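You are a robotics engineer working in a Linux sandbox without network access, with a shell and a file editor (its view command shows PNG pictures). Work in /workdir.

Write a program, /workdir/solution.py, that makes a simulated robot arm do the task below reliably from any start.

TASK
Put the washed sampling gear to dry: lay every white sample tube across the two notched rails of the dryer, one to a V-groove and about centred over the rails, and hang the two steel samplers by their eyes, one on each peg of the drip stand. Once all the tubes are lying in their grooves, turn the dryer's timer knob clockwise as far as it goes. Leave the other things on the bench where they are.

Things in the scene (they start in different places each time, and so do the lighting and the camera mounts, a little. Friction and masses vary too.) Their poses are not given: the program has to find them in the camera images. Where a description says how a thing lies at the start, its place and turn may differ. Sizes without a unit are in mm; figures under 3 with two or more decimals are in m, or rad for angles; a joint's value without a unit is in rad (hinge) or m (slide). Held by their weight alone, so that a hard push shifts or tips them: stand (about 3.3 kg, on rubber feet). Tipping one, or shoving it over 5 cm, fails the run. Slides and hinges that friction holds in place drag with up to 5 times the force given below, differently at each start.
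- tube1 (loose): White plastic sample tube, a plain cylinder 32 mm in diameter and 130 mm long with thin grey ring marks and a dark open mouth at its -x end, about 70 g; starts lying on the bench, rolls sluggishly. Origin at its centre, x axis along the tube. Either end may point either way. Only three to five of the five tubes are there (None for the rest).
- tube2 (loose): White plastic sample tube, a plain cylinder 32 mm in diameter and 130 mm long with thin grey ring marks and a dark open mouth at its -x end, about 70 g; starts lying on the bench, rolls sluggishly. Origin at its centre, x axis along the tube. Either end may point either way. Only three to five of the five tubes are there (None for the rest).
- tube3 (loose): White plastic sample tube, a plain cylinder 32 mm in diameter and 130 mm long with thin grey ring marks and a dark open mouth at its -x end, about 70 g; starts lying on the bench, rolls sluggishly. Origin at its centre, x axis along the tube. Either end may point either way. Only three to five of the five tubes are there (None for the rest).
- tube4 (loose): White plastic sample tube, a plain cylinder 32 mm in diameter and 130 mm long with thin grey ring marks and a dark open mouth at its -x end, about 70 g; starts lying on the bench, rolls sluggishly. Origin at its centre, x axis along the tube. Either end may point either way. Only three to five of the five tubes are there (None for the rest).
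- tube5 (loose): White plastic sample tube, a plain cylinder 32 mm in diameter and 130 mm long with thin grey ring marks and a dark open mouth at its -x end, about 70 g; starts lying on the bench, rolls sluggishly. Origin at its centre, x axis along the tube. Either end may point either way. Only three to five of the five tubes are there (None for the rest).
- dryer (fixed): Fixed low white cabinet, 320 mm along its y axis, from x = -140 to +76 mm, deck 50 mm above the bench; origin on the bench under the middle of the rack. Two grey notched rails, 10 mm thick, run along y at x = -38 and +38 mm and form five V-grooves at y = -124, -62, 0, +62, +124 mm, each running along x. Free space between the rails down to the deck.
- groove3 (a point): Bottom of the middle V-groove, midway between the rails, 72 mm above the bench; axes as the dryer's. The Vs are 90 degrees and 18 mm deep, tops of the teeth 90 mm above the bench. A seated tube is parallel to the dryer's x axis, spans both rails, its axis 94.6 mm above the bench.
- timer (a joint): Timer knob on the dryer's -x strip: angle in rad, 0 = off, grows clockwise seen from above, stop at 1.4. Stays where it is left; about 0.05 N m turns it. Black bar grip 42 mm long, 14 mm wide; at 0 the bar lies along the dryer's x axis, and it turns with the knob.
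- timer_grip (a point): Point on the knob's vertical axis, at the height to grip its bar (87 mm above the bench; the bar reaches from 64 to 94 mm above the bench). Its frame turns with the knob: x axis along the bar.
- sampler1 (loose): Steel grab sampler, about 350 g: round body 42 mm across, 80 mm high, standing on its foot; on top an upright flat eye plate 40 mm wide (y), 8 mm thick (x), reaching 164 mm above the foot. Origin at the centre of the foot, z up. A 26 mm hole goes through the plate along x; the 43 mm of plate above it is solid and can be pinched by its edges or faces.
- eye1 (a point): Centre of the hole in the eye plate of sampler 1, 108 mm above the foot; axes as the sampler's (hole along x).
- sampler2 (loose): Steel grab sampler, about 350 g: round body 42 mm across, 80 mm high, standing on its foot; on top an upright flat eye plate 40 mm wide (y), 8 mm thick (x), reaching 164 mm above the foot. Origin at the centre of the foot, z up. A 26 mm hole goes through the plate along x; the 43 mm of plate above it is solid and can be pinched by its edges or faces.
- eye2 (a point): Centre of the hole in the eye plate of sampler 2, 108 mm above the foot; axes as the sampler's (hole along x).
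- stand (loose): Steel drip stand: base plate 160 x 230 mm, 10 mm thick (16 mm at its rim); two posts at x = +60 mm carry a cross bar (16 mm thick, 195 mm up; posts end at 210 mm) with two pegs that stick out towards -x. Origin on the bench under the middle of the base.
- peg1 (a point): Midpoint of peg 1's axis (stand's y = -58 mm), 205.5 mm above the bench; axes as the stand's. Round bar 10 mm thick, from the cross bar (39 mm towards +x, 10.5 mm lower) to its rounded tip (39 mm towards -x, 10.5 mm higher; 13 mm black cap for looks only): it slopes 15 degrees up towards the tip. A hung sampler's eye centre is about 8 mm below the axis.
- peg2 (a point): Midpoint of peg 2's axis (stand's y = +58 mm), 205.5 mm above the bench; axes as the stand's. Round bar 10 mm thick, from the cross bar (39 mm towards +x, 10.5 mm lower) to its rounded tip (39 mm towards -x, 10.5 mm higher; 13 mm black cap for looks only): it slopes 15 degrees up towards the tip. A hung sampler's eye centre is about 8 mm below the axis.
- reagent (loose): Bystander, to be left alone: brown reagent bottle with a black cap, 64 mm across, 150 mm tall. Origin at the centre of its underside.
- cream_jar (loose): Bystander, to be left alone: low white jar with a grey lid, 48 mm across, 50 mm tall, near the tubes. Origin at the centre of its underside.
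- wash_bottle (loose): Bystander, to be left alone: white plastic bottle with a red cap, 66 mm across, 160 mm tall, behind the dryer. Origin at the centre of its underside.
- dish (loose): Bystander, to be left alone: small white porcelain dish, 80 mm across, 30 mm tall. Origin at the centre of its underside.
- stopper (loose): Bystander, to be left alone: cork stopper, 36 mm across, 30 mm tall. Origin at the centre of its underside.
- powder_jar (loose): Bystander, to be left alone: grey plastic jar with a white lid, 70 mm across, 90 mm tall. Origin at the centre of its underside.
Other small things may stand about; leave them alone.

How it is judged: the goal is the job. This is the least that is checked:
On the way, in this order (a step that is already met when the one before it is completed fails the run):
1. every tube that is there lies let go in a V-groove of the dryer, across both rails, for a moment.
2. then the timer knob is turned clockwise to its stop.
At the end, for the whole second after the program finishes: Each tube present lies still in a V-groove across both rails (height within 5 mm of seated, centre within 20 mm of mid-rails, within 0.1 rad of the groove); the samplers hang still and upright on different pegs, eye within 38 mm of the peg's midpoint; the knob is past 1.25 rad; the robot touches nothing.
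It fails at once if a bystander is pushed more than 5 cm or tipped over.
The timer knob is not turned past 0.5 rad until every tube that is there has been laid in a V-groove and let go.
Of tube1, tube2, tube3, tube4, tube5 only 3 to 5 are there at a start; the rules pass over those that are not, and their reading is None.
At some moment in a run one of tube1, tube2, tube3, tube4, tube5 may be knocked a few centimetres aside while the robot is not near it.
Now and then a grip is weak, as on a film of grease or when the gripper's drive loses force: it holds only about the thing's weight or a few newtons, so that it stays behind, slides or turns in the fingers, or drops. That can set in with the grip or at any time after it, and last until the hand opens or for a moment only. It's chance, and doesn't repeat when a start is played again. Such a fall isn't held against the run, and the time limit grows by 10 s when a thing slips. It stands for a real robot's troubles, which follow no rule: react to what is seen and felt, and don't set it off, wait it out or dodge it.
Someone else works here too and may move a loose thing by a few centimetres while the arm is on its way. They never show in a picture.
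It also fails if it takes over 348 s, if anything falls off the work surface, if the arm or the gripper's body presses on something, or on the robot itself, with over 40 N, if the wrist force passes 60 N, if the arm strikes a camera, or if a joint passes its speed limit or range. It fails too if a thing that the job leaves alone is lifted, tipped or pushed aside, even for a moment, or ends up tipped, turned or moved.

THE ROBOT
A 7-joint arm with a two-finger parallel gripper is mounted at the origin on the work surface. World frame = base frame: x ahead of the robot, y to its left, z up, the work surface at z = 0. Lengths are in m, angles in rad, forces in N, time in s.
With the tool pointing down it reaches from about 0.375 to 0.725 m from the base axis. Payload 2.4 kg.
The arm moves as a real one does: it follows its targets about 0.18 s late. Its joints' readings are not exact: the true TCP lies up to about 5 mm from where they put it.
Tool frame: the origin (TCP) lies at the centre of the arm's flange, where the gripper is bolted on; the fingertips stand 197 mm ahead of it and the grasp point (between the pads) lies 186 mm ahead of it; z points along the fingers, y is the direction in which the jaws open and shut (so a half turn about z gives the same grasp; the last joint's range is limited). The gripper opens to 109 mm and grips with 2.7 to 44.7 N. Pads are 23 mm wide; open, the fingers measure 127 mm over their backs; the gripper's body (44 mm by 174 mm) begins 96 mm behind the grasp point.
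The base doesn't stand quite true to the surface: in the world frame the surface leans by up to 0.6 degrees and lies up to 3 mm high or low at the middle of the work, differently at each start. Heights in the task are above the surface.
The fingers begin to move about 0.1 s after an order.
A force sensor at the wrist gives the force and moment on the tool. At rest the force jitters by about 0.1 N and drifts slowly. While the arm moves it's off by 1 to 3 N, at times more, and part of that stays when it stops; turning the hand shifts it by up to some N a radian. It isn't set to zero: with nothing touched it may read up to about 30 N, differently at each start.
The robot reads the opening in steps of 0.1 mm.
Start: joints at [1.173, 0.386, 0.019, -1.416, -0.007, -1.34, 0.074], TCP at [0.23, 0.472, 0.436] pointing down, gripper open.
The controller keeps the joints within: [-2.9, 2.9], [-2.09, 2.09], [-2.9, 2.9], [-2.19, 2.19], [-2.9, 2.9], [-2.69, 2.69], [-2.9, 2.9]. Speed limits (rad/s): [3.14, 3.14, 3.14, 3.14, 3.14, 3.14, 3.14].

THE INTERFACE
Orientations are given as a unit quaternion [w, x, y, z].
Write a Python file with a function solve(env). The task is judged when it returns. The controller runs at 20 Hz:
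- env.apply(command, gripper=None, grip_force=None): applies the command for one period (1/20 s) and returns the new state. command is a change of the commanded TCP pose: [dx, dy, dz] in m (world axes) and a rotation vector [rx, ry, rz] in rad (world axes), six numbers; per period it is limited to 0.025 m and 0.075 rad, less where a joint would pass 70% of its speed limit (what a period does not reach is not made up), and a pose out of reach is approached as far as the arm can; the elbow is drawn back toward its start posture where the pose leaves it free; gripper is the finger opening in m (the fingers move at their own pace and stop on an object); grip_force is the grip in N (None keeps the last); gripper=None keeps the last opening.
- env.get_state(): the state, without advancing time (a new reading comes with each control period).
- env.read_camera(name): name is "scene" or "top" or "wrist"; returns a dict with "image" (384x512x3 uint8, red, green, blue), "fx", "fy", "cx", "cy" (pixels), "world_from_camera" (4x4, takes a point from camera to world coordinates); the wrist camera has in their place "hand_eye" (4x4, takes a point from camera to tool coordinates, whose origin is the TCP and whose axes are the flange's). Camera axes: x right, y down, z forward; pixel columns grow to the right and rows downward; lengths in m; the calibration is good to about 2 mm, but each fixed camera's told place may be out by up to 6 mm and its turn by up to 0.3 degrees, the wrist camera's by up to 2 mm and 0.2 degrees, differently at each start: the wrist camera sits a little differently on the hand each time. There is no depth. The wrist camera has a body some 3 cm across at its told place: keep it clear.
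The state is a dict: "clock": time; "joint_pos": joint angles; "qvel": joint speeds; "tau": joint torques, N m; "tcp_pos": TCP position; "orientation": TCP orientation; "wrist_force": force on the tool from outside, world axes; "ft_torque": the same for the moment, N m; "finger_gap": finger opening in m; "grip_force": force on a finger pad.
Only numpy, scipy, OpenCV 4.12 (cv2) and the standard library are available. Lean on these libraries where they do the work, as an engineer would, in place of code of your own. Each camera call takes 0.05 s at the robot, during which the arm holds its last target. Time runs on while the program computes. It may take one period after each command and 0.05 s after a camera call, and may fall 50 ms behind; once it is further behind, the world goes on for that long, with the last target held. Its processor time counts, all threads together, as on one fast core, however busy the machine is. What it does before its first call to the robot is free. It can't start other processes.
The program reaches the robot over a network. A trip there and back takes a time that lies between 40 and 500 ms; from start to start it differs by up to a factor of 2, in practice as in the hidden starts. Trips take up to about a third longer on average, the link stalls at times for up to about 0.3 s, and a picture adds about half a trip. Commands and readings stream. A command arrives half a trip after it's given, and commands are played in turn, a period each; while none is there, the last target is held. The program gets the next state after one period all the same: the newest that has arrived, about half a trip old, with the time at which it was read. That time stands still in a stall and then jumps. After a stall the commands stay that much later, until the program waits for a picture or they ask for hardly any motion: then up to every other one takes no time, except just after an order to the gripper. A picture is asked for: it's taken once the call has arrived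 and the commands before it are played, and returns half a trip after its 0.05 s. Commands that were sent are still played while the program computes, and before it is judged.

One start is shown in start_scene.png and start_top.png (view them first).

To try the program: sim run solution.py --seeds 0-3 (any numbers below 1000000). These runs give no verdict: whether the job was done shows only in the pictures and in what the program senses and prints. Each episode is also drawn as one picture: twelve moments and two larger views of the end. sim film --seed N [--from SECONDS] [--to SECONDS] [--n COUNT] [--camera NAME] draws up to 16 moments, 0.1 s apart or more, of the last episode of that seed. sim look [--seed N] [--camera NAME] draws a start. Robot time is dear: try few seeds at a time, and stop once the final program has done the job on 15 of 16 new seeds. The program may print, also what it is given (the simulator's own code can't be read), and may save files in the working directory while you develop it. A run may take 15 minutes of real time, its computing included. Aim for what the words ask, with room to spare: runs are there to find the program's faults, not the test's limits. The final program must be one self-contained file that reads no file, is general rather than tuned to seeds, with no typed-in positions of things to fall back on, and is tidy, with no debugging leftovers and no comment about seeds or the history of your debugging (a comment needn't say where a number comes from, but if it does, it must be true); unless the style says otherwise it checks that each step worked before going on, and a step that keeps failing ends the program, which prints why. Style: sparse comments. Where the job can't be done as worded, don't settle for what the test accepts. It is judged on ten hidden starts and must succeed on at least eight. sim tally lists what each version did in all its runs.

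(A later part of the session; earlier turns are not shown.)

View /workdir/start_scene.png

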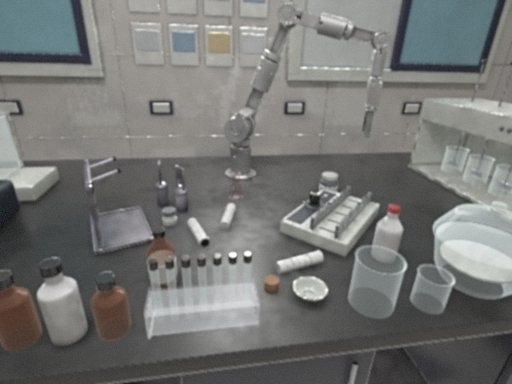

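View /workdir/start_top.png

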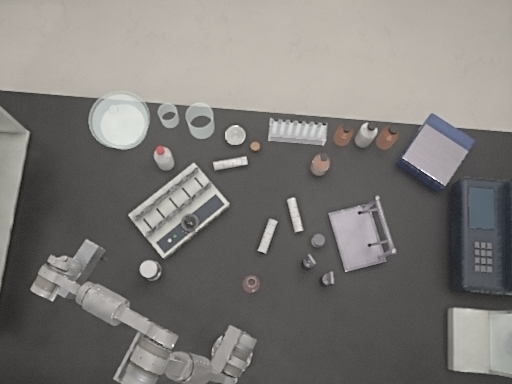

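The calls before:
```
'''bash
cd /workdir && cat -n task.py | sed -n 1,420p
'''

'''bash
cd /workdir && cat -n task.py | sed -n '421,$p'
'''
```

```text
     1	
     2	
     3	KNOB = np.array([-0.100, 0.0, 0.087])
     4	KNOB_STOP = 1.4
     5	POINTER_PLAN = rectangle(-0.020, -0.003, -0.0015, 0.0015, 0.094, spacing=0.001)
     6	RING_OFFSET = 0.009
     7	# A fallen sampler, from the middle of its body with x towards the eye: two dark rings and the foot, then hole and plate.
     8	BODY_RADIUS, BODY_HALF = 0.021, 0.040
     9	FALLEN_BODY_PLAN = np.vstack([band(-0.027, 0.0026, 0.030, 0.018), band(0.027, 0.0026, 0.030, 0.018),
    10	                              line((-BODY_HALF, 0.015, 0.018), (-BODY_HALF, -0.015, 0.018), 1, 0.002)])
    11	FALLEN_PLAN = np.vstack([FALLEN_BODY_PLAN, arc((EYE - BODY_HALF, 0, 0.006), 0.012, -1, 24),
    12	                         line((PLATE_TOP - BODY_HALF, -0.008, 0.006), (PLATE_TOP - BODY_HALF, 0.008, 0.006), 1, 0.0008)])
    13	PLATE_ENDS_PLAN = np.vstack([PLATE_PLAN] + [line((-s * 0.004, -s * 0.020, PLATE_TOP), (s * 0.004, -s * 0.020, PLATE_TOP), 1, 0.0004)
    14	                                            for s in (-1, 1)])
    15	STRAY_HEIGHTS = np.arange(0.016, 0.13, 0.0135)
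    16	HUNG = 0.2055 - 0.008 - EYE
    17	WORK_CENTRE, WORK_HALF = np.array([0.48, 0.0, 0.0]), (0.32, 0.62)
    18	
    19	
    20	def ring_plan(tilt=0.0):
    21	    """The tops of a tube's five ring marks, the tube rising by tilt towards +x."""
    22	    c, s = np.cos(tilt), np.sin(tilt)
    23	    return np.vstack([band(c * x - s * 0.014, 0.002, 0.024, c * 0.014 + s * x) for x in np.arange(-2, 3) * 0.018])
    24	
    25	
    26	def fallen_model(eye):
    27	    return np.vstack([FALLEN_BODY_PLAN, rod_outline((-BODY_HALF, 0, 0), (BODY_HALF, 0, 0), BODY_RADIUS, eye, 1, 0.003)])
    28	
    29	
    30	def turns(period, step, around=None):
    31	    return np.arange(0, period, step) if around is None else around + np.arange(-period, period + step / 2, step)
    32	
    33	
    34	def on_dryer(dryer, points, margin=0.0):
    35	    local = to_local(dryer, np.asarray(points)[..., :3])
    36	    return (np.abs(local[..., :2] - (-0.032, 0)) < np.array([0.108, 0.160]) + margin).all(-1)
    37	
    38	
    39	def on_stand(stand, points, margin=0.0):
    40	    return (np.abs(to_local(stand, np.asarray(points)[..., :3])[..., :2]) < np.array([0.080, 0.115]) + margin).all(-1)
    41	
    42	
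    43	def find_bottles(top):
    44	    """The tall bottles, told by a red cap or by brown glass, as columns (x, y, radius, height)."""
    45	    lab = cv2.cvtColor(top.rgb, cv2.COLOR_RGB2LAB).astype(np.float32)
    46	    lab -= np.median(lab, axis=(0, 1))
    47	    _, labels, stats, centres = cv2.connectedComponentsWithStats(np.uint8(lab[..., 1] > 4.5))
    48	    found = []
    49	    for i in np.flatnonzero((stats[:, cv2.CC_STAT_AREA] > 40) & (stats[:, cv2.CC_STAT_AREA] < 1000)):
    50	        _, red, yellow = lab[labels == i].mean(0)
    51	        if yellow < 1.6 * red:
    52	            found.append((*top.point(centres[i], 0.155 if red > 13 else 0.10)[:2], 0.042, 0.16))
    53	    return found
    54	
    55	
    56	def distinct(found):
    57	    """Drops each tube that overlaps a better-scoring one."""
    58	    kept = []
    59	    for score, pose in sorted(found, key=lambda f: -f[0]):
    60	        axis = to_world(pose, box_points(np.linspace(-0.04, 0.04, 5), (0,), (0,)))
    61	        if not any((np.abs(to_local(other, axis)[:, :2]) < (0.06, 0.02)).all(1).sum() > 1 for _, other in kept):
    62	            kept.append((score, pose))
    63	    return kept
    64	
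    65	
    66	def tubes_by_outline(view, centre, half_size, step, least):
    67	    found = match([view], TUBE_PLAN, centre, half_size, step, turns(np.pi, 0.07), 24, 0.02)
    68	    return distinct([f for f in found if f[0] > least])
    69	
    70	
    71	def tubes_by_rings(view, centre, half_size, heights):
    72	    """Finds tubes by their ring marks, which show against white too, with their axes at one of the given heights."""
    73	    found = [f for z in heights
    74	             for f in match([view], ring_plan(), np.r_[centre[:2], z], half_size, 0.001, turns(np.pi, 0.1), 12, 0.012, 3)]
    75	    print("rings", [round(f[0], 2) for f in distinct(found)[:7]])
    76	    return [tube_from_rings(view, rings) for _, rings in distinct([f for f in found if f[0] > 0.5])]
    77	
    78	
    79	def leaning_tube(views, guess):
    80	    """Pose and tilt of a tube at any height, from views spaced along it."""
    81	    results = [(*match(views, ring_plan(tilt), np.r_[guess[:2], guess[2] + z], 0.025, 0.001, turns(0.12, 0.06, guess[3]), soft=3)[0], tilt)
    82	               for z in np.arange(-4, 8) * 0.007 for tilt in np.arange(-3, 4) * 0.14]
    83	    score, rings, tilt = max(results, key=lambda result: result[0])
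    84	    print("leaning", score, rings, tilt)
    85	    if score < 0.45:
    86	        raise Fault("the stray tube is not seen again")
    87	    return tube_from_rings(views[-1], rings, tilt), tilt
    88	
    89	
    90	def tube_from_rings(view, rings, tilt=0.0):
    91	    """The marks lie nearer the closed end, which is told by the step in brightness it makes there."""
    92	    rings = fit([view], lambda eye: ring_plan(tilt), rings, (0.0015, 0.001), 0.0003, 1.5)[0]
    93	    slant = Rotation.from_euler("y", -tilt).as_matrix().T
    94	
    95	    def step_at(side):
    96	        x, y = np.meshgrid(side * (TUBE_HALF - RING_OFFSET) + np.arange(-8, 9) * 0.0005, np.linspace(-0.008, 0.008, 17))
    97	        patch = view.sample(view.project(to_world(rings, np.dstack([x, y, np.sqrt(TUBE_RADIUS ** 2 - y ** 2)]) @ slant)))
    98	        return np.abs(ndimage.gaussian_filter1d(patch.mean(0), 1.5, order=1, mode="nearest")).max()
    99	
   100	    return np.r_[to_world(rings, -max((-1, 1), key=step_at) * RING_OFFSET * slant[0]), rings[3]]
   101	
   102	
   103	def plate_in_hand(view, depth, expected, reach):
   104	    """Where along tool x the top of the held eye plate appears. It shifts 1 mm as the plate slides down 2.2 mm."""
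   105	    step = 0.00025
   106	    x, y = np.meshgrid(expected + np.arange(-60, 81) * step, np.linspace(-0.014, 0.014, 15))
   107	    points = np.dstack([x, y, np.full(x.shape, depth)]) @ view.tool[:3, :3].T + view.tool[:3, 3]
   108	    slope = ndimage.gaussian_filter1d(view.sample(view.project(points)), 1.5, axis=1, order=1, mode="nearest")
   109	    edge = np.sqrt(np.abs(np.median(slope, axis=0)))
   110	    shift = x[0, 16:-16] - expected
   111	    merit = (edge[:-32] + edge[32:]) * (1 + 0.2 * np.exp(-(shift / 0.002) ** 2)) * ((shift > -0.004) & (shift < reach))
   112	    return expected + shift[merit.argmax()]
   113	
   114	
   115	def fallen_sampler(view, centre, half_size):
   116	    score, pose = match([view], FALLEN_BODY_PLAN, centre, half_size, 0.0013, turns(2 * np.pi, 0.07), soft=4)[0]
   117	    print("fallen", score, pose)
   118	    if score < 0.7:
   119	        return None
   120	    ways = [match([view], FALLEN_PLAN, pose, 0.006, 0.001, turns(0.08, 0.02, pose[3] + half), soft=4)[0] for half in (0, np.pi)]
   121	    print("  ways", [(s, detail_at_eye(view, p)) for s, p in ways])
   122	    _, pose = max(ways, key=lambda way: way[0] + detail_at_eye(view, way[1]))
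   123	    return fit([view], fallen_model, pose, (0.004, 0.003, 0.002), 0.0003)[0]
   124	
   125	
   126	def detail_at_eye(view, fallen):
   127	    x, y = np.meshgrid(EYE - BODY_HALF + np.arange(-17, 18) * 0.001, np.arange(-15, 16) * 0.001)
   128	    pixels = view.project(to_world(fallen, np.dstack([x, y, np.full(x.shape, 0.004)])))
   129	    slope = ndimage.gaussian_gradient_magnitude(view.sample(pixels), 1.5)
   130	    return np.mean(slope / (slope + 2))
   131	
   132	
   133	def bench_plan(top):
   134	    """The top picture laid on the bench, with the world x and y of its cells."""
   135	    step, corner, size = 0.004, (-0.1, -0.85), (250, 250)
   136	    x, y = np.meshgrid(*(c + step * np.arange(n) for c, n in zip(corner, size)))
   137	    return cv2.GaussianBlur(top.plan(0.02, corner, size, step)[0], (0, 0), 1), np.dstack([x, y])
   138	
   139	
   140	def new_things(first, top, tubes):
   141	    """Places within reach that look different in two top pictures, tubes apart, the most changed first."""
   142	    (before, _), (after, cells) = bench_plan(first), bench_plan(top)
   143	    changed = np.abs(after - before - np.median(after - before)) > 14
   144	    radius = np.linalg.norm(cells, axis=2)
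   145	    changed &= (radius > 0.23) & (radius < 0.85)
   146	    for tube in tubes:
   147	        changed &= (np.abs((cells - tube[:2]) @ rot_z(tube[3])[:2, :2]) > (0.075, 0.026)).any(2)
   148	    density, places = cv2.blur(np.float32(changed), (21, 21)), []
   149	    while len(places) < 4 and density.max() > 0.08:
   150	        column, row = cv2.minMaxLoc(density)[3]
   151	        places.append(np.r_[cells[row, column], 0])
   152	        cv2.circle(density, (column, row), 28, 0, -1)
   153	    return places
   154	
   155	
   156	def finger_room(view, rod, radius, shifts, opening, is_solid):
   157	    """For each grip along a lying rod, the room beside the finger on its -y and on its +y side."""
   158	    x, y = np.meshgrid(np.arange(-90, 91) * 0.001, np.arange(-90, 91) * 0.001)
   159	    points = to_world(rod, np.dstack([x, y, np.full(x.shape, 0.008)]))
   160	    pixels = view.project(points)
   161	    flat = cv2.medianBlur(np.uint8(view.sample(pixels)), 5)
   162	    valid = cv2.erode(np.uint8(view.sample(pixels, view.clear) > 0.99), np.ones((7, 7))) > 0
   163	    beside = valid & (np.abs(y) > radius + 0.005)
   164	    bench = min(np.median(flat[beside & (side * y > 0)]) for side in (-1, 1))
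   165	    own = np.median(flat[(np.abs(x) < 0.03) & (np.abs(y) < 0.008)])
   166	    near_bright = cv2.dilate(np.uint8(beside & (flat > bench + 22)), np.ones((5, 5))) > 0
   167	    taken = beside & ((cv2.Canny(flat, 50, 80) > 0) & near_bright | (flat > bench + max(60, 0.75 * (own - bench))))
   168	    taken |= is_solid(points) & (np.abs(y) > radius)
   169	    dx = np.abs(x[taken] - np.array(shifts)[:, None]) - 0.0115
   170	    dy = np.abs(y[taken]) - opening / 2 - 0.009
   171	    return np.array([np.maximum(dx, dy)[:, side * y[taken] > 0].min(1, initial=0.05) for side in (-1, 1)]).T
   172	
   173	
   174	# ---------------------------------------------------------------- the arm
   175	
   176	class Fault(Exception):
   177	    """A step did not work."""
   178	
   179	
   180	def box_points(xs, ys, zs):
   181	    return np.array([(x, y, z) for x in xs for y in ys for z in zs], float)
   182	
   183	
   184	# Points on the hand, in tool axes from the grasp point: fingers, body, camera, wrist.
   185	HAND = np.vstack([box_points((-0.012, 0.012), (-0.038, 0, 0.038), (0.011, -0.04)),
   186	                  box_points((-0.022, 0.022), np.linspace(-0.087, 0.087, 7), (-0.096, -0.14)),
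   187	                  box_points((0.055, 0.088), (-0.003, 0.030), (-0.148,)),
   188	                  box_points((-0.045, 0.045), (-0.045, 0.045), (-0.19,))])
   189	HELD_TUBE = box_points(np.linspace(-0.075, 0.075, 5), (-0.016, 0.016), (0.016,))
   190	HELD_SAMPLER = box_points((-0.018, 0.018), (-0.018, 0.018), (0.07, 0.15))
   191	HELD_FALLEN = box_points(np.linspace(-0.13, 0.13, 9), (-0.021, 0.021), (0.021,))
   192	FINGER_PRINT = box_points(np.linspace(-0.014, 0.014, 5), np.linspace(0.021, 0.036, 4), (0,))
   193	NOTHING = np.empty((0, 3))
   194	
   195	
   196	def hand_rotation(yaw, pitch=0.0, roll=0.0):
   197	    """Pointing down, tool x along yaw; a positive pitch swings the fingers towards tool x."""
   198	    return Rotation.from_euler("ZYX", [yaw, -pitch, np.pi + roll])
   199	
   200	
   201	def hand_pose(point, yaw, pitch=0.0, roll=0.0):
   202	    """Grasp point and angles, with the yaw counted from the arm's own bearing so that it never wraps in a move."""
   203	    bearing = np.arctan2(point[1], point[0])
   204	    return np.r_[point[:3], bearing + wrap(yaw - bearing), pitch, roll]
   205	
   206	
   207	def twist(pose):
   208	    return abs(pose[3] - np.arctan2(pose[1], pose[0]))
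   209	
   210	
   211	def either_way(point, yaw, liked):
   212	    """The half turn of a grasp that is nearer the liked yaw, unless the last joint has no room for it."""
   213	    poses = [hand_pose(point, yaw + half) for half in (0, np.pi)]
   214	    return min(poses, key=lambda p: abs(p[3] - liked) + 10 * (twist(p) > MAX_TWIST))[3]
   215	
   216	
   217	def raised(pose, by):
   218	    return pose + np.r_[by * UP, 0, 0, 0]
   219	
   220	
   221	def within_reach(pose):
   222	    """Draws a pose in or out to where the elbow is neither straight nor folded."""
   223	    back = -(GRASP + 0.141) * hand_rotation(*pose[3:]).apply(UP)
   224	    wrist = pose[:3] + back - 0.226 * UP
   225	    near, far = np.sqrt(np.maximum(np.array([0.398, 0.805]) ** 2 - wrist[2] ** 2, 0.25 ** 2))
   226	    radius = np.hypot(*wrist[:2])
   227	    return pose + np.r_[wrist[:2] * (np.clip(radius, near, far) / radius - 1), 0, 0, 0, 0]
   228	
   229	
   230	def out_of_reach(pose):
   231	    return np.abs(within_reach(pose) - pose).sum()
   232	
   233	
   234	def clearance(pose, columns, load=NOTHING):
   235	    points = hand_rotation(*pose[3:]).apply(np.vstack([HAND, load])) + pose[:3]
   236	    aside = np.linalg.norm(points[:, None, :2] - columns[:, :2], axis=2) - columns[:, 2]
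   237	    return np.maximum(aside, points[:, 2:] - columns[:, 3]).min()
   238	
   239	
   240	WIDE, TUBE_OPENING, PLATE_GRIP = 0.108, 0.046, 0.148
   241	LEAN = np.pi / 4
   242	ENOUGH_ROOM = 0.007
   243	MAX_TWIST = 2.5
   244	POSE_SCALE = np.array([1, 1, 1, 0.1, 0.1, 0.1])
   245	
   246	
   247	class Arm:
   248	    def __init__(self, env):
   249	        self.env = env
   250	        self.state = env.get_state()
   251	        self.pose = self.measured(np.r_[0, 0, 0, np.arctan2(*self.state["tcp_pos"][1::-1]), 0, 0])
   252	        self.trip = 0.3
   253	        self.held_gap = None
   254	
   255	    def measured(self, near=None):
   256	        near = self.pose if near is None else near
   257	        rotation = tool_rotation(self.state)
   258	        yaw, pitch, roll = rotation.as_euler("ZYX")
   259	        return np.r_[self.state["tcp_pos"] + GRASP * rotation.apply(UP),
   260	                     near[3] + wrap(yaw - near[3]), -pitch, wrap(roll - np.pi)]
   261	
   262	    def step(self, pose, **grip):
   263	        old, new = hand_rotation(*self.pose[3:]), hand_rotation(*pose[3:])
   264	        shift = pose[:3] - self.pose[:3] - GRASP * (new.apply(UP) - old.apply(UP))
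   265	        self.state = self.env.apply(np.r_[shift, (new * old.inv()).as_rotvec()], **grip)
   266	        self.pose = pose
   267	        if self.held_gap and self.state["finger_gap"] < self.held_gap - 0.008:
   268	            self.held_gap = None
   269	            raise Fault("it slipped out of the fingers")
   270	
   271	    def wait(self, seconds):
   272	        for _ in range(round(seconds * 20)):
   273	            self.step(self.pose)
   274	
   275	    def glide(self, goal, speed=0.35, spin=1.2, until=None):
   276	        """Sends a straight, smoothly ramped move. Returns False if until() stopped it."""
   277	        start, change = self.pose, goal - self.pose
   278	        turn = np.linalg.norm(change[3:])
   279	        travel = np.linalg.norm(change[:3]) + GRASP * np.linalg.norm(change[4:])
   280	        steps = int(np.ceil(20 * max(travel / speed, turn / spin, 0.05)))
   281	        ramp = np.hanning(2 + int(np.clip(travel * 20 / steps * 30 + turn * 20 / steps * 5, 2, 10)))[1:-1]
   282	        progress = np.cumsum(np.convolve(np.ones(steps), ramp))
   283	        for share in progress / progress[-1]:
   284	            self.step(start + share * change)
   285	            if until and until():
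   286	                return False
   287	        return True
   288	
   289	    def settle(self, until=None):
   290	        """Waits until the readings show the arm at rest. Returns False if until() came true first."""
   291	        start, recent = self.state["clock"], deque([], 4)
   292	        while self.state["clock"] < start + 2.5:
   293	            before = self.state["clock"]
   294	            self.step(self.pose)
   295	            if until and until():
   296	                return False
   297	            if self.state["clock"] > before:
   298	                recent.append(self.measured() * POSE_SCALE)
   299	            if self.state["clock"] > start + self.trip + 0.2 and len(recent) == 4 and np.ptp(recent, axis=0).max() < 0.0005:
   300	                break
   301	        return True
   302	
   303	    def move(self, goal, speed=0.35, tolerance=0.004):
   304	        rest, going_down = self.state["wrist_force"][2], goal[2] < self.pose[2] - 0.005
   305	
   306	        def bumped():
   307	            return going_down and self.state["wrist_force"][2] - rest > 15
   308	
   309	        for _ in range(3):
   310	            if not (self.glide(goal, speed, until=bumped) and self.settle(bumped)):
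   311	                self.glide(raised(self.measured(), 0.01), 0.4)
   312	                raise Fault("the hand came down on something")
   313	            self.pose = self.measured()
   314	            miss = np.linalg.norm((goal - self.pose) * POSE_SCALE)
   315	            if miss < tolerance:
   316	                return
   317	            speed = min(speed, 0.1)
   318	        if miss > tolerance + 0.004:
   319	            raise Fault("the arm cannot reach its goal")
   320	
   321	    def wrench(self, samples=4):
   322	        readings = []
   323	        for _ in range(samples):
   324	            self.step(self.pose)
   325	            readings.append(np.r_[self.state["wrist_force"], self.state["ft_torque"]])
   326	        return np.mean(readings, 0)
   327	
   328	    def creep(self, overshoot):
   329	        """The speed at which the arm goes on by the given distance before news of a touch can stop it."""
   330	        return overshoot / (self.trip + 0.25)
   331	
   332	    def feel(self, goal, speed, direction, limit):
   333	        """Moves until the force along direction has grown by limit. Returns whether it did."""
   334	        rest = self.wrench(2)[:3]
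   335	        recent = deque([0.0], 2)
   336	
   337	        def touched():
   338	            recent.append((self.state["wrist_force"] - rest) @ direction)
   339	            return min(recent) > limit or recent[-1] > 2 * limit
   340	
   341	        if self.glide(goal, speed, until=touched) and self.settle(touched):
   342	            return False
   343	        self.glide(self.measured(), 0.2)
   344	        self.settle()
   345	        return True
   346	
   347	    def jaws(self, opening, force=None, wait=True):
   348	        self.held_gap = None
   349	        self.step(self.pose, gripper=opening, grip_force=force)
   350	        start, gaps = self.state["clock"], deque([], 4)
   351	        while wait and self.state["clock"] < start + 4:
   352	            before = self.state["clock"]
   353	            self.step(self.pose)
   354	            if self.state["clock"] > before:
   355	                gaps.append(self.state["finger_gap"])
   356	            arrived = abs(self.state["finger_gap"] - opening) < 0.001
   357	            if arrived or self.state["clock"] > start + self.trip + 0.5 and np.ptp(gaps) < 0.00025:
   358	                break
   359	        return self.state["finger_gap"]
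   360	
   361	    def grip(self, width, force):
   362	        for _ in range(3):
   363	            gap = self.jaws(0.0, force)
   364	            if abs(gap - width) < 0.005 and self.state["grip_force"] > 0.6 * force:
   365	                self.held_gap = gap
   366	                return
   367	            self.jaws(width + 0.012)
   368	            if abs(gap - width) >= 0.005:
   369	                raise Fault(f"the fingers closed to {gap * 1000:.0f} mm, not {width * 1000:.0f} mm")
   370	            print("The grip feels weak; gripping again")
   371	        raise Fault("the grip stays weak")
   372	
   373	    def look(self, camera="wrist"):
   374	        before = self.state["clock"]
   375	        shot = self.env.read_camera(camera)
   376	        self.state = self.env.get_state()
   377	        self.trip = 0.7 * self.trip + 0.3 * np.clip((self.state["clock"] - before - 0.05) / 1.3, 0.05, 0.7)
   378	        return View(shot, self.state)
   379	
   380	
   381	# ---------------------------------------------------------------- the job
   382	
   383	class Job:
   384	    def __init__(self, env):
   385	        self.arm = Arm(env)
   386	        self.home = self.arm.pose.copy()
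   387	        self.top = self.first_top = self.arm.look("top")
   388	        self.dryer = self.find_fixture(DRYER_PLAN, "dryer")
   389	        self.stand = self.find_fixture(STAND_PLAN, "stand")
   390	        self.hung = [False] * len(PEGS)
   391	        self.filled = [False] * len(GROOVES)
   392	        self.samplers, self.fallen, self.strays = [], [], []
   393	        self.lost_at = None
   394	        self.bottles = find_bottles(self.top)
   395	        self.tubes = self.first_tubes = self.tubes_on_bench(self.top)
   396	        self.tube_count = len(self.tubes)
   397	
   398	    # ---- knowing where things are
   399	
   400	    def find_fixture(self, plan, name):
   401	        score, pose = match([self.top], plan, WORK_CENTRE, WORK_HALF, 0.005, turns(2 * np.pi, 0.04))[0]
   402	        if score < 0.55:
   403	            raise Fault(f"the {name} is not in the picture")
   404	        return pose
   405	
   406	    def tubes_on_bench(self, top, least=0.9):
   407	        found = tubes_by_outline(top, WORK_CENTRE + TUBE_RADIUS * UP, WORK_HALF, 0.004, least)
   408	        print("bench", [(round(s, 2), p[:2].round(2)) for s, p in found])
   409	        return [pose for _, pose in found if not on_dryer(self.dryer, pose, 0.005)]
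   410	
   411	    def survey(self):
   412	        """Takes a top picture with the arm out of the way."""
   413	        self.travel(self.home, tolerance=0.02)
   414	        self.top = self.arm.look("top")
   415	
   416	    def ground(self, point):
   417	        """Height of the bench, or of the stand's base, under a point."""
   418	        if on_stand(self.stand, point, -0.005):
   419	            return self.stand[2] + 0.010
   420	        span = self.stand[:2] - self.dryer[:2]
```

```text
   421	        share = np.clip((point[:2] - self.dryer[:2]) @ span / (span @ span) / 0.7, 0, 1)
   422	        return (1 - share) * self.dryer[2] + share * self.stand[2]
   423	
   424	    def obstacles(self):
   425	        """Upright columns (x, y, radius, height) that cover the tall things."""
   426	        columns = list(self.bottles) + [(*p[:2], 0.022, p[2] + PLATE_TOP) for p in self.samplers]
   427	        columns += [(*to_world(self.stand, (0.06, y, 0))[:2], 0.014, 0.21) for y in np.linspace(-0.1, 0.1, 9)]
   428	        for peg, hung in zip(PEGS, self.hung):
   429	            columns += [(*to_world(self.stand, peg + (x, 0, 0))[:2], 0.012, 0.223) for x in (-0.034, -0.016, 0.002, 0.02)]
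   430	            if hung:
   431	                columns += [(*to_world(self.stand, peg + (x, 0, 0))[:2], 0.022, HUNG + PLATE_TOP) for x in (0.01, 0.027)]
   432	        for y, filled in zip(GROOVES, self.filled):
   433	            height = SEAT + TUBE_RADIUS if filled else 0.09
   434	            columns += [(*to_world(self.dryer, (x, y, 0))[:2], 0.036, height) for x in (-0.035, 0.035)]
   435	        return np.array(columns + [(*to_world(self.dryer, KNOB)[:2], 0.025, 0.094)])
   436	
   437	    def locate(self, view, plan, model, guess, name, z_sigma):
   438	        score, found = match([view], plan, guess, 0.07, 0.0025, turns(0.36, 0.024, guess[3]))[0]
   439	        fits = [fit([view], model, start, (0.004, 0.003, 0.002, 0.002), z_sigma) for start in (found, guess)]
   440	        pose, agreement = max(fits, key=lambda result: result[1])
   441	        print(name, round(score, 2), round(agreement, 2), pose)
   442	        if score < 0.3 or agreement < 0.4:
   443	            raise Fault(f"the wrist camera does not find the {name}")
   444	        return pose
   445	
   446	    def locate_dryer(self):
   447	        view = self.view_from(to_world(self.dryer, (-0.03, 0, 0)), 0.25, self.dryer[3], 0.045)
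   448	        self.dryer = self.locate(view, DRYER_PLAN, dryer_model, self.dryer, "dryer", 0.01)
   449	
   450	    def inspect_stand(self):
   451	        """Looks from the front, where the tops of hung samplers stand out against the bench."""
   452	        self.arm.jaws(WIDE, wait=False)
   453	        view = self.view_from(self.stand, 0.29, self.stand[3], 0.075, pitch=0.52)
   454	        self.stand = self.locate(view, STAND_CLOSE_PLAN, stand_model, self.stand, "stand", 0.006)
   455	        for i, peg in enumerate(PEGS):
   456	            centre = to_world(self.stand, (peg[0] + 0.029, peg[1], HUNG))
   457	            score, pose = match([view], PLATE_ENDS_PLAN, centre, 0.010, 0.001, turns(0.4, 0.05, self.stand[3]), soft=3)[0]
   458	            print("peg", i, round(score, 2), to_local(self.stand, pose[:3]))
   459	            self.hung[i] = score > 0.78
   460	        return view
   461	
   462	    # ---- getting about
   463	
   464	    def travel(self, *goals, load=NOTHING, floor=0.11, speed=0.35, tolerance=0.004):
   465	        """Goes up, across by the given poses and down to the last, high enough to clear everything known."""
   466	        arm, columns = self.arm, self.obstacles()
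   467	        legs = zip((arm.pose,) + goals, goals)
   468	        path = [a + s * (b - a) for a, b in legs for s in np.linspace(0, 1, 3 + int(np.linalg.norm((b - a) * POSE_SCALE) / 0.015))]
   469	        height = max(floor, min(arm.pose[2], goals[-1][2]))
   470	
   471	        def aloft(pose):
   472	            return within_reach(raised(pose, max(0, height - pose[2])))
   473	
   474	        while height < 0.4 and min(clearance(raised(p, height - p[2]), columns, load) for p in path) < 0.018:
   475	            height += 0.012
   476	        if arm.pose[2] < height - 0.003:
   477	            arm.glide(aloft(arm.pose), speed)
   478	        for goal in goals[:-1] if height < goals[-1][2] + 0.003 else goals:
   479	            arm.glide(aloft(goal), speed)
   480	        arm.move(goals[-1], speed, tolerance=tolerance)
   481	
   482	    def view_from(self, point, height, yaw, short, pitch=0.0):
   483	        """Looks with the grasp point the given distance short of a point, at the given height or as low as is safe."""
   484	        pose = within_reach(hand_pose(np.r_[point[:2] - short * rot_z(yaw)[:2, 0], height], yaw, pitch))
   485	        while clearance(pose, self.obstacles()) < 0.018:
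   486	            pose = within_reach(raised(pose, 0.012))
   487	        self.travel(pose, tolerance=0.015)
   488	        return self.arm.look()
   489	
   490	    def lower(self, spot, load):
   491	        self.travel(raised(spot, 0.022), load=load, speed=0.2)
   492	        self.arm.feel(raised(spot, -0.002), self.arm.creep(0.005), UP, 2.0)
   493	
   494	    def set_down(self, spot, load, opening):
   495	        arm = self.arm
   496	        self.lower(spot, load)
   497	        arm.jaws(opening)
   498	        arm.move(raised(arm.pose, 0.05), 0.15, tolerance=0.01)
   499	
   500	    def persist(self, name, done, step, take_stock, patience=5):
   501	        """Repeats a step until the work is done, taking stock after each failure."""
   502	        failures = 0
   503	        while not done():
   504	            try:
   505	                step()
   506	                continue
   507	            except Fault as fault:
   508	                failures += 1
   509	                if failures > patience:
   510	                    raise Fault(f"{name} keeps failing: {fault}") from None
   511	                print(f"{name}: {fault}; trying again")
   512	            self.lost_at = self.arm.measured()
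   513	            self.arm.jaws(max(0.05, self.arm.state["finger_gap"]))
   514	            self.arm.move(within_reach(raised(self.arm.pose, max(0, min(0.06, 0.3 - self.arm.pose[2])))), 0.2, tolerance=0.01)
   515	            take_stock()
   516	
   517	    # ---- samplers
   518	
   519	    def find_samplers(self):
   520	        """Takes likely places from the top picture and looks there with the wrist camera."""
   521	        self.samplers, self.fallen = [], []
   522	        self.inspect_stand()
   523	        found = match([self.top], SAMPLER_PLAN, WORK_CENTRE, WORK_HALF, 0.002, turns(np.pi, 0.2), 14, soft=3)
   524	        found = [(score, pose) for score, pose in found if not on_dryer(self.dryer, pose, 0.02)][:4]
   525	        places = [pose for score, pose in found if score > 0.76]
   526	        if self.top is not self.first_top:
   527	            places += new_things(self.first_top, self.top, self.first_tubes + self.tubes_on_bench(self.top))
   528	        print("places", [round(s, 2) for s, p in found], [p[:2] for p in places])
   529	        for place in places + [pose for score, pose in found if score <= 0.76]:
   530	            if len(self.samplers) + len(self.fallen) >= self.hung.count(False):
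   531	                break
   532	            if any(np.linalg.norm(place[:2] - p[:2]) < 0.035 for p in self.samplers + self.fallen):
   533	                continue
   534	            place = np.r_[place[:2], self.ground(place)]
   535	            bearing = np.arctan2(place[1], place[0])
   536	            views = [self.view_from(place + side * rot_z(bearing)[:, 1], 0.27, bearing, 0.04) for side in (0.04, -0.04)]
   537	            for score, pose in match(views, SAMPLER_PLAN, place, 0.13, 0.002, turns(np.pi, 0.1), 2, soft=3):
   538	                print("cand", place, score, pose)
   539	                if score > 0.62 and all(np.linalg.norm(pose[:2] - p[:2]) > 0.035 for p in self.samplers):
   540	                    self.samplers.append(pose)
   541	            if len(self.samplers) < self.hung.count(False) and self.top is not self.first_top:
   542	                pose = fallen_sampler(views[1], place + BODY_RADIUS * UP, 0.14)
   543	                if pose is not None and all(np.linalg.norm(pose[:2] - p[:2]) > 0.035 for p in self.fallen):
   544	                    self.fallen.append(pose)
   545	
   546	    def sight_sampler(self, views, guess):
   547	        centre = np.r_[guess[:2], self.ground(guess)]
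   548	        for score, pose in match(views, SAMPLER_PLAN, centre, 0.07, 0.0015, turns(np.pi, 0.09), 2, soft=3):
   549	            print("sampler", round(score, 2), pose)
   550	            if score > 0.58 and all(np.linalg.norm(pose[:2] - p[:2]) > 0.03 for p in self.samplers):
   551	                return fit(views, sampler_model, pose, (0.003, 0.002, 0.0015), z_sigma=0.0003)[0]
   552	
   553	    def pick_sampler(self, sampler):
   554	        arm = self.arm
   555	        arm.jaws(0.085, wait=False)
   556	        for _ in range(3):
   557	            yaw = either_way(sampler, sampler[3], hand_pose(self.stand, self.stand[3])[3])
   558	            views = [self.view_from(sampler[:3] + side * rot_z(yaw)[:, 1], sampler[2] + 0.225, yaw, short)
   559	                     for side, short in ((0.055, 0.04), (0, 0.01))]
   560	            pose = self.sight_sampler(views, sampler)
   561	            if pose is not None:
   562	                break
   563	        else:
   564	            raise Fault("the wrist camera does not find the sampler")
   565	        arm.jaws(0.060, wait=False)
   566	        goal = hand_pose(pose[:3] + PLATE_GRIP * UP, either_way(pose, pose[3], yaw))
   567	        self.travel(raised(goal, 0.036), speed=0.25, tolerance=0.002)
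   568	        if arm.feel(goal, arm.creep(0.010), UP, 4.0):
   569	            raise Fault("the fingers struck something above the sampler")
   570	        arm.grip(0.040, 40.0)
   571	        return pose
   572	
   573	    def open_place(self, furthest):
   574	        """The emptiest spot on a circle round the robot, where the hand has room to lean either way."""
   575	        flat, cells = bench_plan(self.top)
   576	        free = cv2.distanceTransform(255 - cv2.Canny(np.uint8(flat), 40, 70), cv2.DIST_L2, 3) * 0.004
   577	        columns = self.obstacles()
   578	
   579	        def room(point):
   580	            cell = np.linalg.norm(cells - point[:2], axis=2).argmin()
   581	            yaw = np.arctan2(point[1], point[0]) + np.pi / 2
   582	            hand = min(clearance(hand_pose(point, yaw + half, lean), columns) for half in (0, np.pi) for lean in (-LEAN, 0, LEAN))
   583	            return min(free.flat[cell] - 0.09, hand, 0.06)
   584	
   585	        return max((r * rot_z(bearing)[:, 0] for bearing in np.arange(0.1, furthest, -0.1) for r in (0.42, 0.5)), key=room)
   586	
   587	    def stand_up(self, sampler):
   588	        """Lays a fallen sampler in an open place, grips it at a slant there and swings it upright."""
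   589	        arm, opening = self.arm, 0.064
   590	        arm.jaws(WIDE, wait=False)
   591	        yaw = either_way(sampler, sampler[3], np.arctan2(sampler[1], sampler[0]))
   592	        view = self.view_from(sampler, 0.15, yaw, 0.06)
   593	        sampler = fallen_sampler(view, np.r_[sampler[:2], self.ground(sampler) + BODY_RADIUS], 0.07)
   594	        if sampler is None:
   595	            raise Fault("the wrist camera does not find the fallen sampler")
   596	        rod = np.r_[to_world(sampler, (0.008, 0, 0)), yaw + wrap(sampler[3] - yaw, np.pi)]
   597	        goal, spare = self.plan_grip(view, rod, BODY_RADIUS, np.linspace(-0.018, 0.018, 7), opening)
   598	        self.grip_rod(goal, spare, BODY_RADIUS, opening, 40.0)
   599	        along, _, above = to_local(sampler, arm.measured()[:3])
   600	        towards_eye = np.sign(np.cos(goal[3] - sampler[3]))
   601	        place = self.open_place(-1.45)
   602	        place[2] = bench = self.ground(place)
   603	        yaw = either_way(place, np.arctan2(place[1], place[0]) + np.pi / 2, goal[3])
   604	        spot = hand_pose(place + (BODY_RADIUS + above) * UP, yaw, goal[4])
   605	        print("open place", spot, towards_eye)
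   606	        self.lower(spot, HELD_FALLEN)
   607	        arm.jaws(0.047)
   608	        spot = np.r_[spot[:2], arm.pose[2] + 0.002 - above, yaw, -towards_eye * LEAN, 0]
   609	        arm.move(raised(spot, 0.001), 0.15, tolerance=0.003)
   610	        arm.grip(2 * BODY_RADIUS, 40.0)
   611	        upright = np.r_[spot[:2], bench + BODY_HALF + along, yaw, towards_eye * LEAN, 0]
   612	        arm.glide(raised(spot, 0.06), 0.12)
   613	        arm.move(np.r_[arm.pose[:4], upright[4:]], 0.2)
   614	        arm.move(raised(upright, 0.010), 0.06)
   615	        touched = arm.feel(raised(upright, -0.012), arm.creep(0.003), UP, 2.0)
   616	        print("stood", touched, arm.measured() - upright)
   617	        arm.jaws(0.08)
   618	        arm.glide(arm.pose - np.r_[0.08 * hand_rotation(*upright[3:]).apply(UP), 0, 0, 0], 0.12)
   619	        arm.move(raised(arm.pose, 0.13), 0.25, tolerance=0.01)
   620	        self.samplers.append(np.r_[place, np.arctan2(place[1], place[0])])
   621	
   622	    def hang_sampler(self):
   623	        arm = self.arm
   624	        if not self.samplers and not self.fallen:
   625	            raise Fault("a sampler cannot be found")
   626	        if not self.samplers:
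   627	            self.stand_up(self.fallen.pop())
   628	        front = to_world(self.stand, (-0.06, 0, 0))
   629	        self.samplers.sort(key=lambda p: np.linalg.norm(p[:2] - front[:2]))
   630	        sampler = self.pick_sampler(self.samplers.pop(0))
   631	        spot = arm.measured()
   632	        try:
   633	            index = self.thread(sampler)
   634	        except Fault:
   635	            if arm.held_gap:
   636	                self.set_down(spot, HELD_SAMPLER, 0.060)
   637	            raise
   638	        self.inspect_stand()
   639	        if not self.hung[index]:
   640	            raise Fault("the sampler is not on its peg")
   641	
   642	    def thread(self, sampler):
   643	        """Carries the gripped sampler to a free peg, slides its eye on and lets go."""
   644	        arm = self.arm
   645	        x, y, rise = to_local(self.stand, sampler[:3])
   646	        index = min((i for i in (0, 1) if not self.hung[i]), key=lambda i: abs(PEGS[i][1] - y))
   647	        grip_height = arm.measured()[2] - sampler[2]
   648	        bench, depth = self.stand[2], GRASP - (PLATE_TOP - grip_height)
   649	        gripped_at = plate_in_hand(arm.look(), depth, 0.0, 0.004)
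   650	
   651	        def eye_at(along):
   652	            point = to_world(np.r_[self.stand[:2], bench, self.stand[3]], PEGS[index] + along * PEG_SLOPE)
   653	            return hand_pose(point + (grip_height - EYE) * UP, self.stand[3])
   654	
   655	        def look_at_grip():
   656	            view = arm.look()
   657	            shift = plate_in_hand(view, depth, gripped_at, 0.012) - gripped_at
   658	            print("   in hand", round(gripped_at, 4), round(shift, 4))
   659	            if abs(shift) > 0.0016:
   660	                raise Fault("the sampler has slid in the fingers")
   661	            return view
   662	
   663	        arm.move(raised(arm.pose, 0.014), 0.08, tolerance=0.01)
   664	        look_at_grip()
   665	        route = [eye_at(-0.10)]
   666	        if x > -0.07:
< truncated lines 247-306 >
...ooms), (0, np.pi), leans):
   727	                point = to_world(rod, (shift, 0, 0.002 + 0.007 * abs(pitch) + 0.02 * abs(roll)))
   728	                pose = hand_pose(point, rod[3] + flip, pitch, roll)
   729	                spare = min(room - 0.02 * abs(roll), clearance(pose, columns) - 0.006, ENOUGH_ROOM - 2 * out_of_reach(pose))
   730	                cost = 0.06 * abs(shift) + 0.005 * abs(pitch) + 0.02 * abs(roll) + 0.0004 * flip + penalty(pose)
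   731	                if twist(pose) < MAX_TWIST:
   732	                    options.append((spare - cost - 0.02 * (spare < 0.0005), spare, pose))
   733	            return max(options, key=lambda option: option[0])
   734	
   735	        rooms = finger_room(view, rod, radius, shifts, opening, is_solid)
   736	        _, spare, pose = best_grip(rod, rooms.min(1))
   737	        print("   spare", spare, to_local(rod, pose[:3]), pose[3:] - (rod[3], 0, 0), rooms[len(rooms) // 2])
   738	        if spare < 0.0005:
   739	            def promise(side):
   740	                moved = np.r_[to_world(rod, (0, side * 0.02, 0)), rod[3]]
   741	                return best_grip(moved, (rooms + side * np.array([0.02, -0.02])).min(1))[0]
   742	
   743	            self.nudge(rod, radius, max((-1, 1), key=promise))
   744	            raise Fault("there was no room for a grip")
   745	        return pose, spare
   746	
   747	    def nudge(self, rod, radius, side):
   748	        """Rolls a lying rod towards one side with the shut fingertips on top of it."""
   749	        arm, columns = self.arm, self.obstacles()
   750	        away = side * rot_z(rod[3])[:, 1]
   751	        point = rod[:3] + (radius + TIP - GRASP) * UP - 0.003 * away
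   752	        poses = [hand_pose(point, rod[3] + quarter * np.pi / 2, *lean)
   753	                 for quarter in range(4) for lean in ((0, 0), (0.3, 0), (-0.3, 0), (0, 0.3), (0, -0.3))]
   754	        start = max(poses, key=lambda p: min(clearance(p, columns[columns[:, 3] > 0.1]), 0.015) - out_of_reach(p)
   755	                    - 0.01 * np.abs(p[4:]).sum() - 0.001 * twist(p) - (twist(p) > MAX_TWIST))
   756	        if clearance(start, columns[columns[:, 3] > 0.1]) < 0.005:
   757	            return
   758	        arm.jaws(0.0, 10.0, wait=False)
   759	        self.travel(raised(start, 0.028), tolerance=0.002)
   760	        arm.feel(raised(start, 0.007), arm.creep(0.008), UP, 3.0)
   761	        if arm.feel(raised(start, -0.007), arm.creep(0.002), UP, 2.0):
   762	            print("   nudge", arm.measured() - start)
   763	            arm.feel(raised(arm.pose, -0.001) + np.r_[0.04 * away, 0, 0, 0], 0.02, -away, 10.0)
   764	        arm.glide(raised(arm.pose, 0.04), 0.1)
   765	
   766	    def grip_rod(self, goal, spare=0.0, radius=TUBE_RADIUS, opening=TUBE_OPENING, force=16.0):
   767	        arm = self.arm
   768	        arm.jaws(opening, wait=False)
   769	        self.travel(goal - np.r_[0.052 * hand_rotation(goal[3], 0, goal[5]).apply(UP), 0, 0, 0], tolerance=0.002)
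   770	        if arm.feel(goal, arm.creep(0.011 if spare >= ENOUGH_ROOM else 0.005), UP, 4.0):
   771	            print("   touched", arm.measured()[2] - goal[2])
   772	            if arm.measured()[2] > goal[2] + 0.008:
   773	                raise Fault("a finger came down on something")
   774	            arm.move(raised(arm.pose, 0.002), 0.05)
   775	        arm.grip(2 * radius, force)
   776	
   777	    def lay_tube(self, tube):
   778	        self.arm.jaws(0.08, wait=False)
   779	        for _ in range(4):
   780	            yaw = either_way(tube, tube[3], self.dryer[3])
   781	            view = self.view_from(tube, 0.135, yaw, 0.06)
   782	            last, tube = tube, self.sight_tube(view, tube)
   783	            if tube is None:
   784	                self.find_strays(view, last, 0.08)
   785	                if self.strays:
   786	                    return self.fetch_stray(self.strays.pop(0))
   787	                raise Fault("the wrist camera does not find the tube")
   788	            if np.linalg.norm(last[:2] - tube[:2]) < 0.03 and abs(wrap(last[3] - tube[3], np.pi)) < 0.35:
   789	                break
   790	        else:
   791	            raise Fault("the tube is never seen twice in one place")
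   792	        tube[3] = yaw + wrap(tube[3] - yaw, np.pi)
   793	        goal, spare = self.plan_grip(view, tube, TUBE_RADIUS, np.linspace(-0.045, 0.045, 19), TUBE_OPENING,
   794	                                     lambda pose: 0.003 * (self.free_groove(pose[4]) is None))
   795	        self.grip_rod(goal, spare)
   796	        along, _, above = to_local(np.r_[tube[:3], goal[3]], self.arm.measured()[:3])
   797	        self.seat_tube(along, above, goal[4])
   798	
   799	    def seat_pose(self, index, along, above, pitch):
   800	        return hand_pose(to_world(self.dryer, (along, GROOVES[index], SEAT + above)), self.dryer[3], pitch)
   801	
   802	    def free_groove(self, pitch, along=0.0):
   803	        """The furthest empty groove that the hand can reach at the given pitch."""
   804	        return max((i for i, filled in enumerate(self.filled)
   805	                    if not filled and not out_of_reach(self.seat_pose(i, along, 0.04, pitch))), default=None)
   806	
   807	    def groove_of(self, tube):
   808	        """The groove that a tube lies in, or None."""
   809	        x, y, _ = to_local(self.dryer, tube[:3])
   810	        index = int(np.abs(GROOVES - y).argmin())
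   811	        if abs(x) < 0.035 and abs(y - GROOVES[index]) < 0.013 and abs(wrap(tube[3] - self.dryer[3], np.pi)) < 0.13:
   812	            return index
   813	
   814	    def dryer_top(self, points):
   815	        """Height of the highest thing of the dryer's under any of the points."""
   816	        x, y, _ = to_local(self.dryer, points).T
   817	        deck = on_dryer(self.dryer, points)
   818	        from_knob = np.hypot(x - KNOB[0], y)
   819	        laid = (np.abs(x) < TUBE_HALF) & (np.abs(y[:, None] - GROOVES[self.filled]) < TUBE_RADIUS).any(1)
   820	        parts = ((deck, 0.050), (from_knob < 0.035, 0.056), (deck & (np.abs(np.abs(x) - 0.038) < 0.006), 0.090),
   821	                 (from_knob < 0.022, 0.094), (laid, SEAT + TUBE_RADIUS))
   822	        return self.dryer[2] + max([height for under, height in parts if under.any()], default=0.0)
   823	
   824	    def fetch_stray(self, tube):
   825	        """Takes up a tube that lies off-centre in a groove, or on or against something, and lays it properly."""
   826	        index = self.groove_of(tube)
   827	        if index is not None:
   828	            x = to_local(self.dryer, tube[:3])[0]
   829	            grip = np.clip(x, -0.015, 0.015)
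   830	            self.grip_rod(self.seat_pose(index, grip, 0.002, 0))
   831	            self.filled[index] = False
   832	            return self.seat_tube(grip - x, 0.002, 0, index)
   833	        self.arm.jaws(WIDE, wait=False)
   834	        tube[3] = either_way(tube, tube[3], self.dryer[3])
   835	        views = [self.view_from(tube, tube[2] + 0.125, tube[3], short) for short in (-0.025, 0.06)]
   836	        tube, tilt = leaning_tube(views, tube)
   837	        options = []
   838	        for shift in np.linspace(-0.04, 0.04, 17):
   839	            centre = to_world(tube, (shift * np.cos(tilt), 0, shift * np.sin(tilt)))
   840	            floors = [self.dryer_top(to_world(np.r_[centre, tube[3]], side * FINGER_PRINT)) for side in (-1, 1)]
   841	            above = max(-0.002, max(floors) + 0.018 - centre[2])
   842	            options.append((max(above, 0.002) + 0.05 * abs(shift), above, shift, centre, floors))
   843	        _, above, shift, centre, floors = min(options, key=lambda option: option[0])
   844	        print("   stray", to_local(self.dryer, tube[:3]), above, shift, floors)
   845	        if above > 0.009:
   846	            self.nudge(tube, TUBE_RADIUS, 1 if floors[0] > floors[1] else -1)
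   847	            raise Fault("there was no room for a grip")
   848	        goal = hand_pose(centre + above * UP, tube[3], tilt)
   849	        if out_of_reach(goal) or clearance(goal, np.array(self.bottles + [(0, 0, 0, 0)])) < 0.01:
   850	            goal[4] = 0
   851	        self.grip_rod(goal, opening=TUBE_OPENING + 0.002)
   852	        self.seat_tube(shift, self.arm.measured()[2] - centre[2], goal[4] - tilt)
   853	
   854	    def seat_tube(self, along, above, pitch, index=None):
   855	        """Lays the held tube in a groove. It is level at this pitch, gripped along and above its centre."""
   856	        arm, load = self.arm, HELD_TUBE + (-along, 0, 0)
   857	        index = self.free_groove(pitch, along) if index is None else index
   858	        if index is None:
   859	            place = self.open_place(-0.9)
   860	            yaw = either_way(place, np.arctan2(place[1], place[0]) + np.pi / 2, arm.pose[3])
   861	            self.set_down(hand_pose(place + (self.ground(place) + TUBE_RADIUS + above) * UP, yaw, pitch), load, TUBE_OPENING)
   862	            raise Fault("no groove was in reach with that grip")
   863	        over_a_rail = abs(along) > 0.018
   864	        seat = self.seat_pose(index, along, above + (0.007 if over_a_rail else 0.0015), pitch)
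   865	        route = [raised(seat, 0.012)]
   866	        if not on_dryer(self.dryer, arm.pose):
   867	            route.insert(0, hand_pose(to_world(self.dryer, (along, -0.17, 0)), self.dryer[3], pitch))
   868	        self.travel(*route, load=load, floor=0.13, speed=0.3, tolerance=0.002)
   869	        touched = arm.feel(seat, arm.creep(0.006), UP, 2.5)
   870	        print("   seat", index, touched, (arm.measured() - seat)[:3])
   871	        arm.jaws(0.044)
   872	        self.filled[index] = True
   873	        arm.glide(raised(arm.pose, 0.045), 0.2)
   874	
   875	    def inspect_rack(self):
   876	        """Notes which grooves hold a well-laid tube, and the tubes on the dryer that are not well laid."""
   877	        self.arm.jaws(WIDE, wait=False)
   878	        view = self.view_from(self.dryer, 0.22, self.dryer[3], 0.075)
   879	        self.filled, self.strays = [False] * len(GROOVES), []
   880	        for tube in tubes_by_rings(view, self.dryer, 0.16, [self.dryer[2] + SEAT]):
   881	            index = self.groove_of(tube)
   882	            print("rack", to_local(self.dryer, tube[:3]), index)
   883	            if index is not None:
   884	                self.filled[index] = True
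   885	                if abs(to_local(self.dryer, tube[:3])[0]) > 0.009:
   886	                    self.strays.append(tube)
   887	        return view
   888	
   889	    def find_strays(self, view, place, half_size):
   890	        found = tubes_by_rings(view, place, half_size, self.ground(place) + STRAY_HEIGHTS)
   891	        self.strays = [tube for tube in found if self.groove_of(tube) is None]
   892	
   893	    def take_stock_of_tubes(self):
   894	        self.survey()
   895	        self.tubes = self.tubes_on_bench(self.top)
   896	        view = self.inspect_rack()
   897	        if self.strays or sum(self.filled) + len(self.tubes) >= self.tube_count:
   898	            return
   899	        panel = to_world(self.dryer, (-0.09, 0, 0))
   900	        self.find_strays(self.view_from(panel, 0.23, self.dryer[3], 0.06), panel, 0.19)
   901	        if not self.strays:
   902	            self.find_strays(view, self.dryer, 0.17)
   903	        self.strays = [tube for tube in self.strays if on_dryer(self.dryer, tube, 0.04)]
   904	        if not self.strays and not self.tubes:
   905	            for place in self.tubes_on_bench(self.top, 0.6)[:3] + ([] if self.lost_at is None else [self.lost_at]):
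   906	                self.find_strays(self.view_from(place, 0.17, np.arctan2(place[1], place[0]), 0.06), place, 0.15)
   907	                if self.strays:
   908	                    return
   909	
   910	    def tubes_done(self):
   911	        return not self.tubes and not self.strays and sum(self.filled) >= self.tube_count
   912	
   913	    def next_tube(self):
   914	        if self.strays:
   915	            self.fetch_stray(self.strays.pop(0))
   916	        elif self.tubes:
   917	            self.lay_tube(min(self.tubes, key=lambda p: np.linalg.norm(p[:2] - self.dryer[:2])))
   918	            self.tubes = self.tubes_on_bench(self.arm.look("top"))
   919	            if self.tubes:
   920	                return
   921	        else:
   922	            raise Fault("a tube cannot be found")
   923	        self.take_stock_of_tubes()
   924	
   925	    # ---- timer
   926	
   927	    def knob_angle(self):
   928	        knob = np.r_[to_world(self.dryer, KNOB)[:2], self.dryer[2]]
   929	        view = self.view_from(knob, 0.15, self.dryer[3], 0.04)
   930	        score, pose = match([view], POINTER_PLAN, knob, 0.003, 0.0007, self.dryer[3] - np.arange(-0.2, 1.7, 0.02))[0]
   931	        print("knob", score, to_local(self.dryer, pose[:3]), self.dryer[3] - pose[3])
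   932	        if score < 0.5:
   933	            raise Fault("the knob's pointer is not seen")
   934	        return np.clip(self.dryer[3] - pose[3], 0, KNOB_STOP)
   935	
   936	    def turn_timer(self):
   937	        arm = self.arm
   938	        arm.jaws(0.028, wait=False)
   939	        goal = hand_pose(to_world(self.dryer, KNOB), self.dryer[3] - self.knob_angle())
   940	        self.travel(raised(goal, 0.026), tolerance=0.002)
   941	        if arm.feel(goal, arm.creep(0.008), UP, 5.0):
   942	            raise Fault("the fingers struck the knob")
   943	        arm.grip(0.014, 20.0)
   944	        rest = arm.wrench()[5]
   945	        goal[3] = hand_pose(goal, self.dryer[3])[3] - KNOB_STOP - 0.07
   946	        arm.glide(goal, spin=0.4, until=lambda: arm.state["ft_torque"][2] - rest > 0.5)
   947	        arm.settle()
   948	        torque = arm.wrench()[5] - rest
   949	        print("   torque", torque)
   950	        arm.jaws(0.022)
   951	        arm.glide(raised(arm.pose, 0.04), 0.1)
   952	        if self.knob_angle() < KNOB_STOP - 0.08 or torque < 0.3:
   953	            raise Fault("the knob is not at its stop")
   954	        self.timer_set = True
   955	
   956	    def run(self):
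   957	        self.locate_dryer()
   958	        self.find_samplers()
   959	        self.persist("hanging the samplers", lambda: all(self.hung), self.hang_sampler, self.take_stock_of_samplers)
   960	        print("t", self.arm.state["clock"])
   961	        self.tubes = self.tubes_on_bench(self.arm.look("top")) or self.tubes
   962	        self.persist("laying the tubes", self.tubes_done, self.next_tube, self.take_stock_of_tubes, 7)
   963	        print("t", self.arm.state["clock"])
   964	        self.timer_set = False
   965	        self.persist("setting the timer", lambda: self.timer_set, self.turn_timer, self.locate_dryer, 3)
   966	        self.inspect_rack()
   967	
   968	
   969	def solve(env):
   970	    try:
   971	        Job(env).run()
   972	    except Fault as fault:
   973	        print("Stopped:", fault)
```

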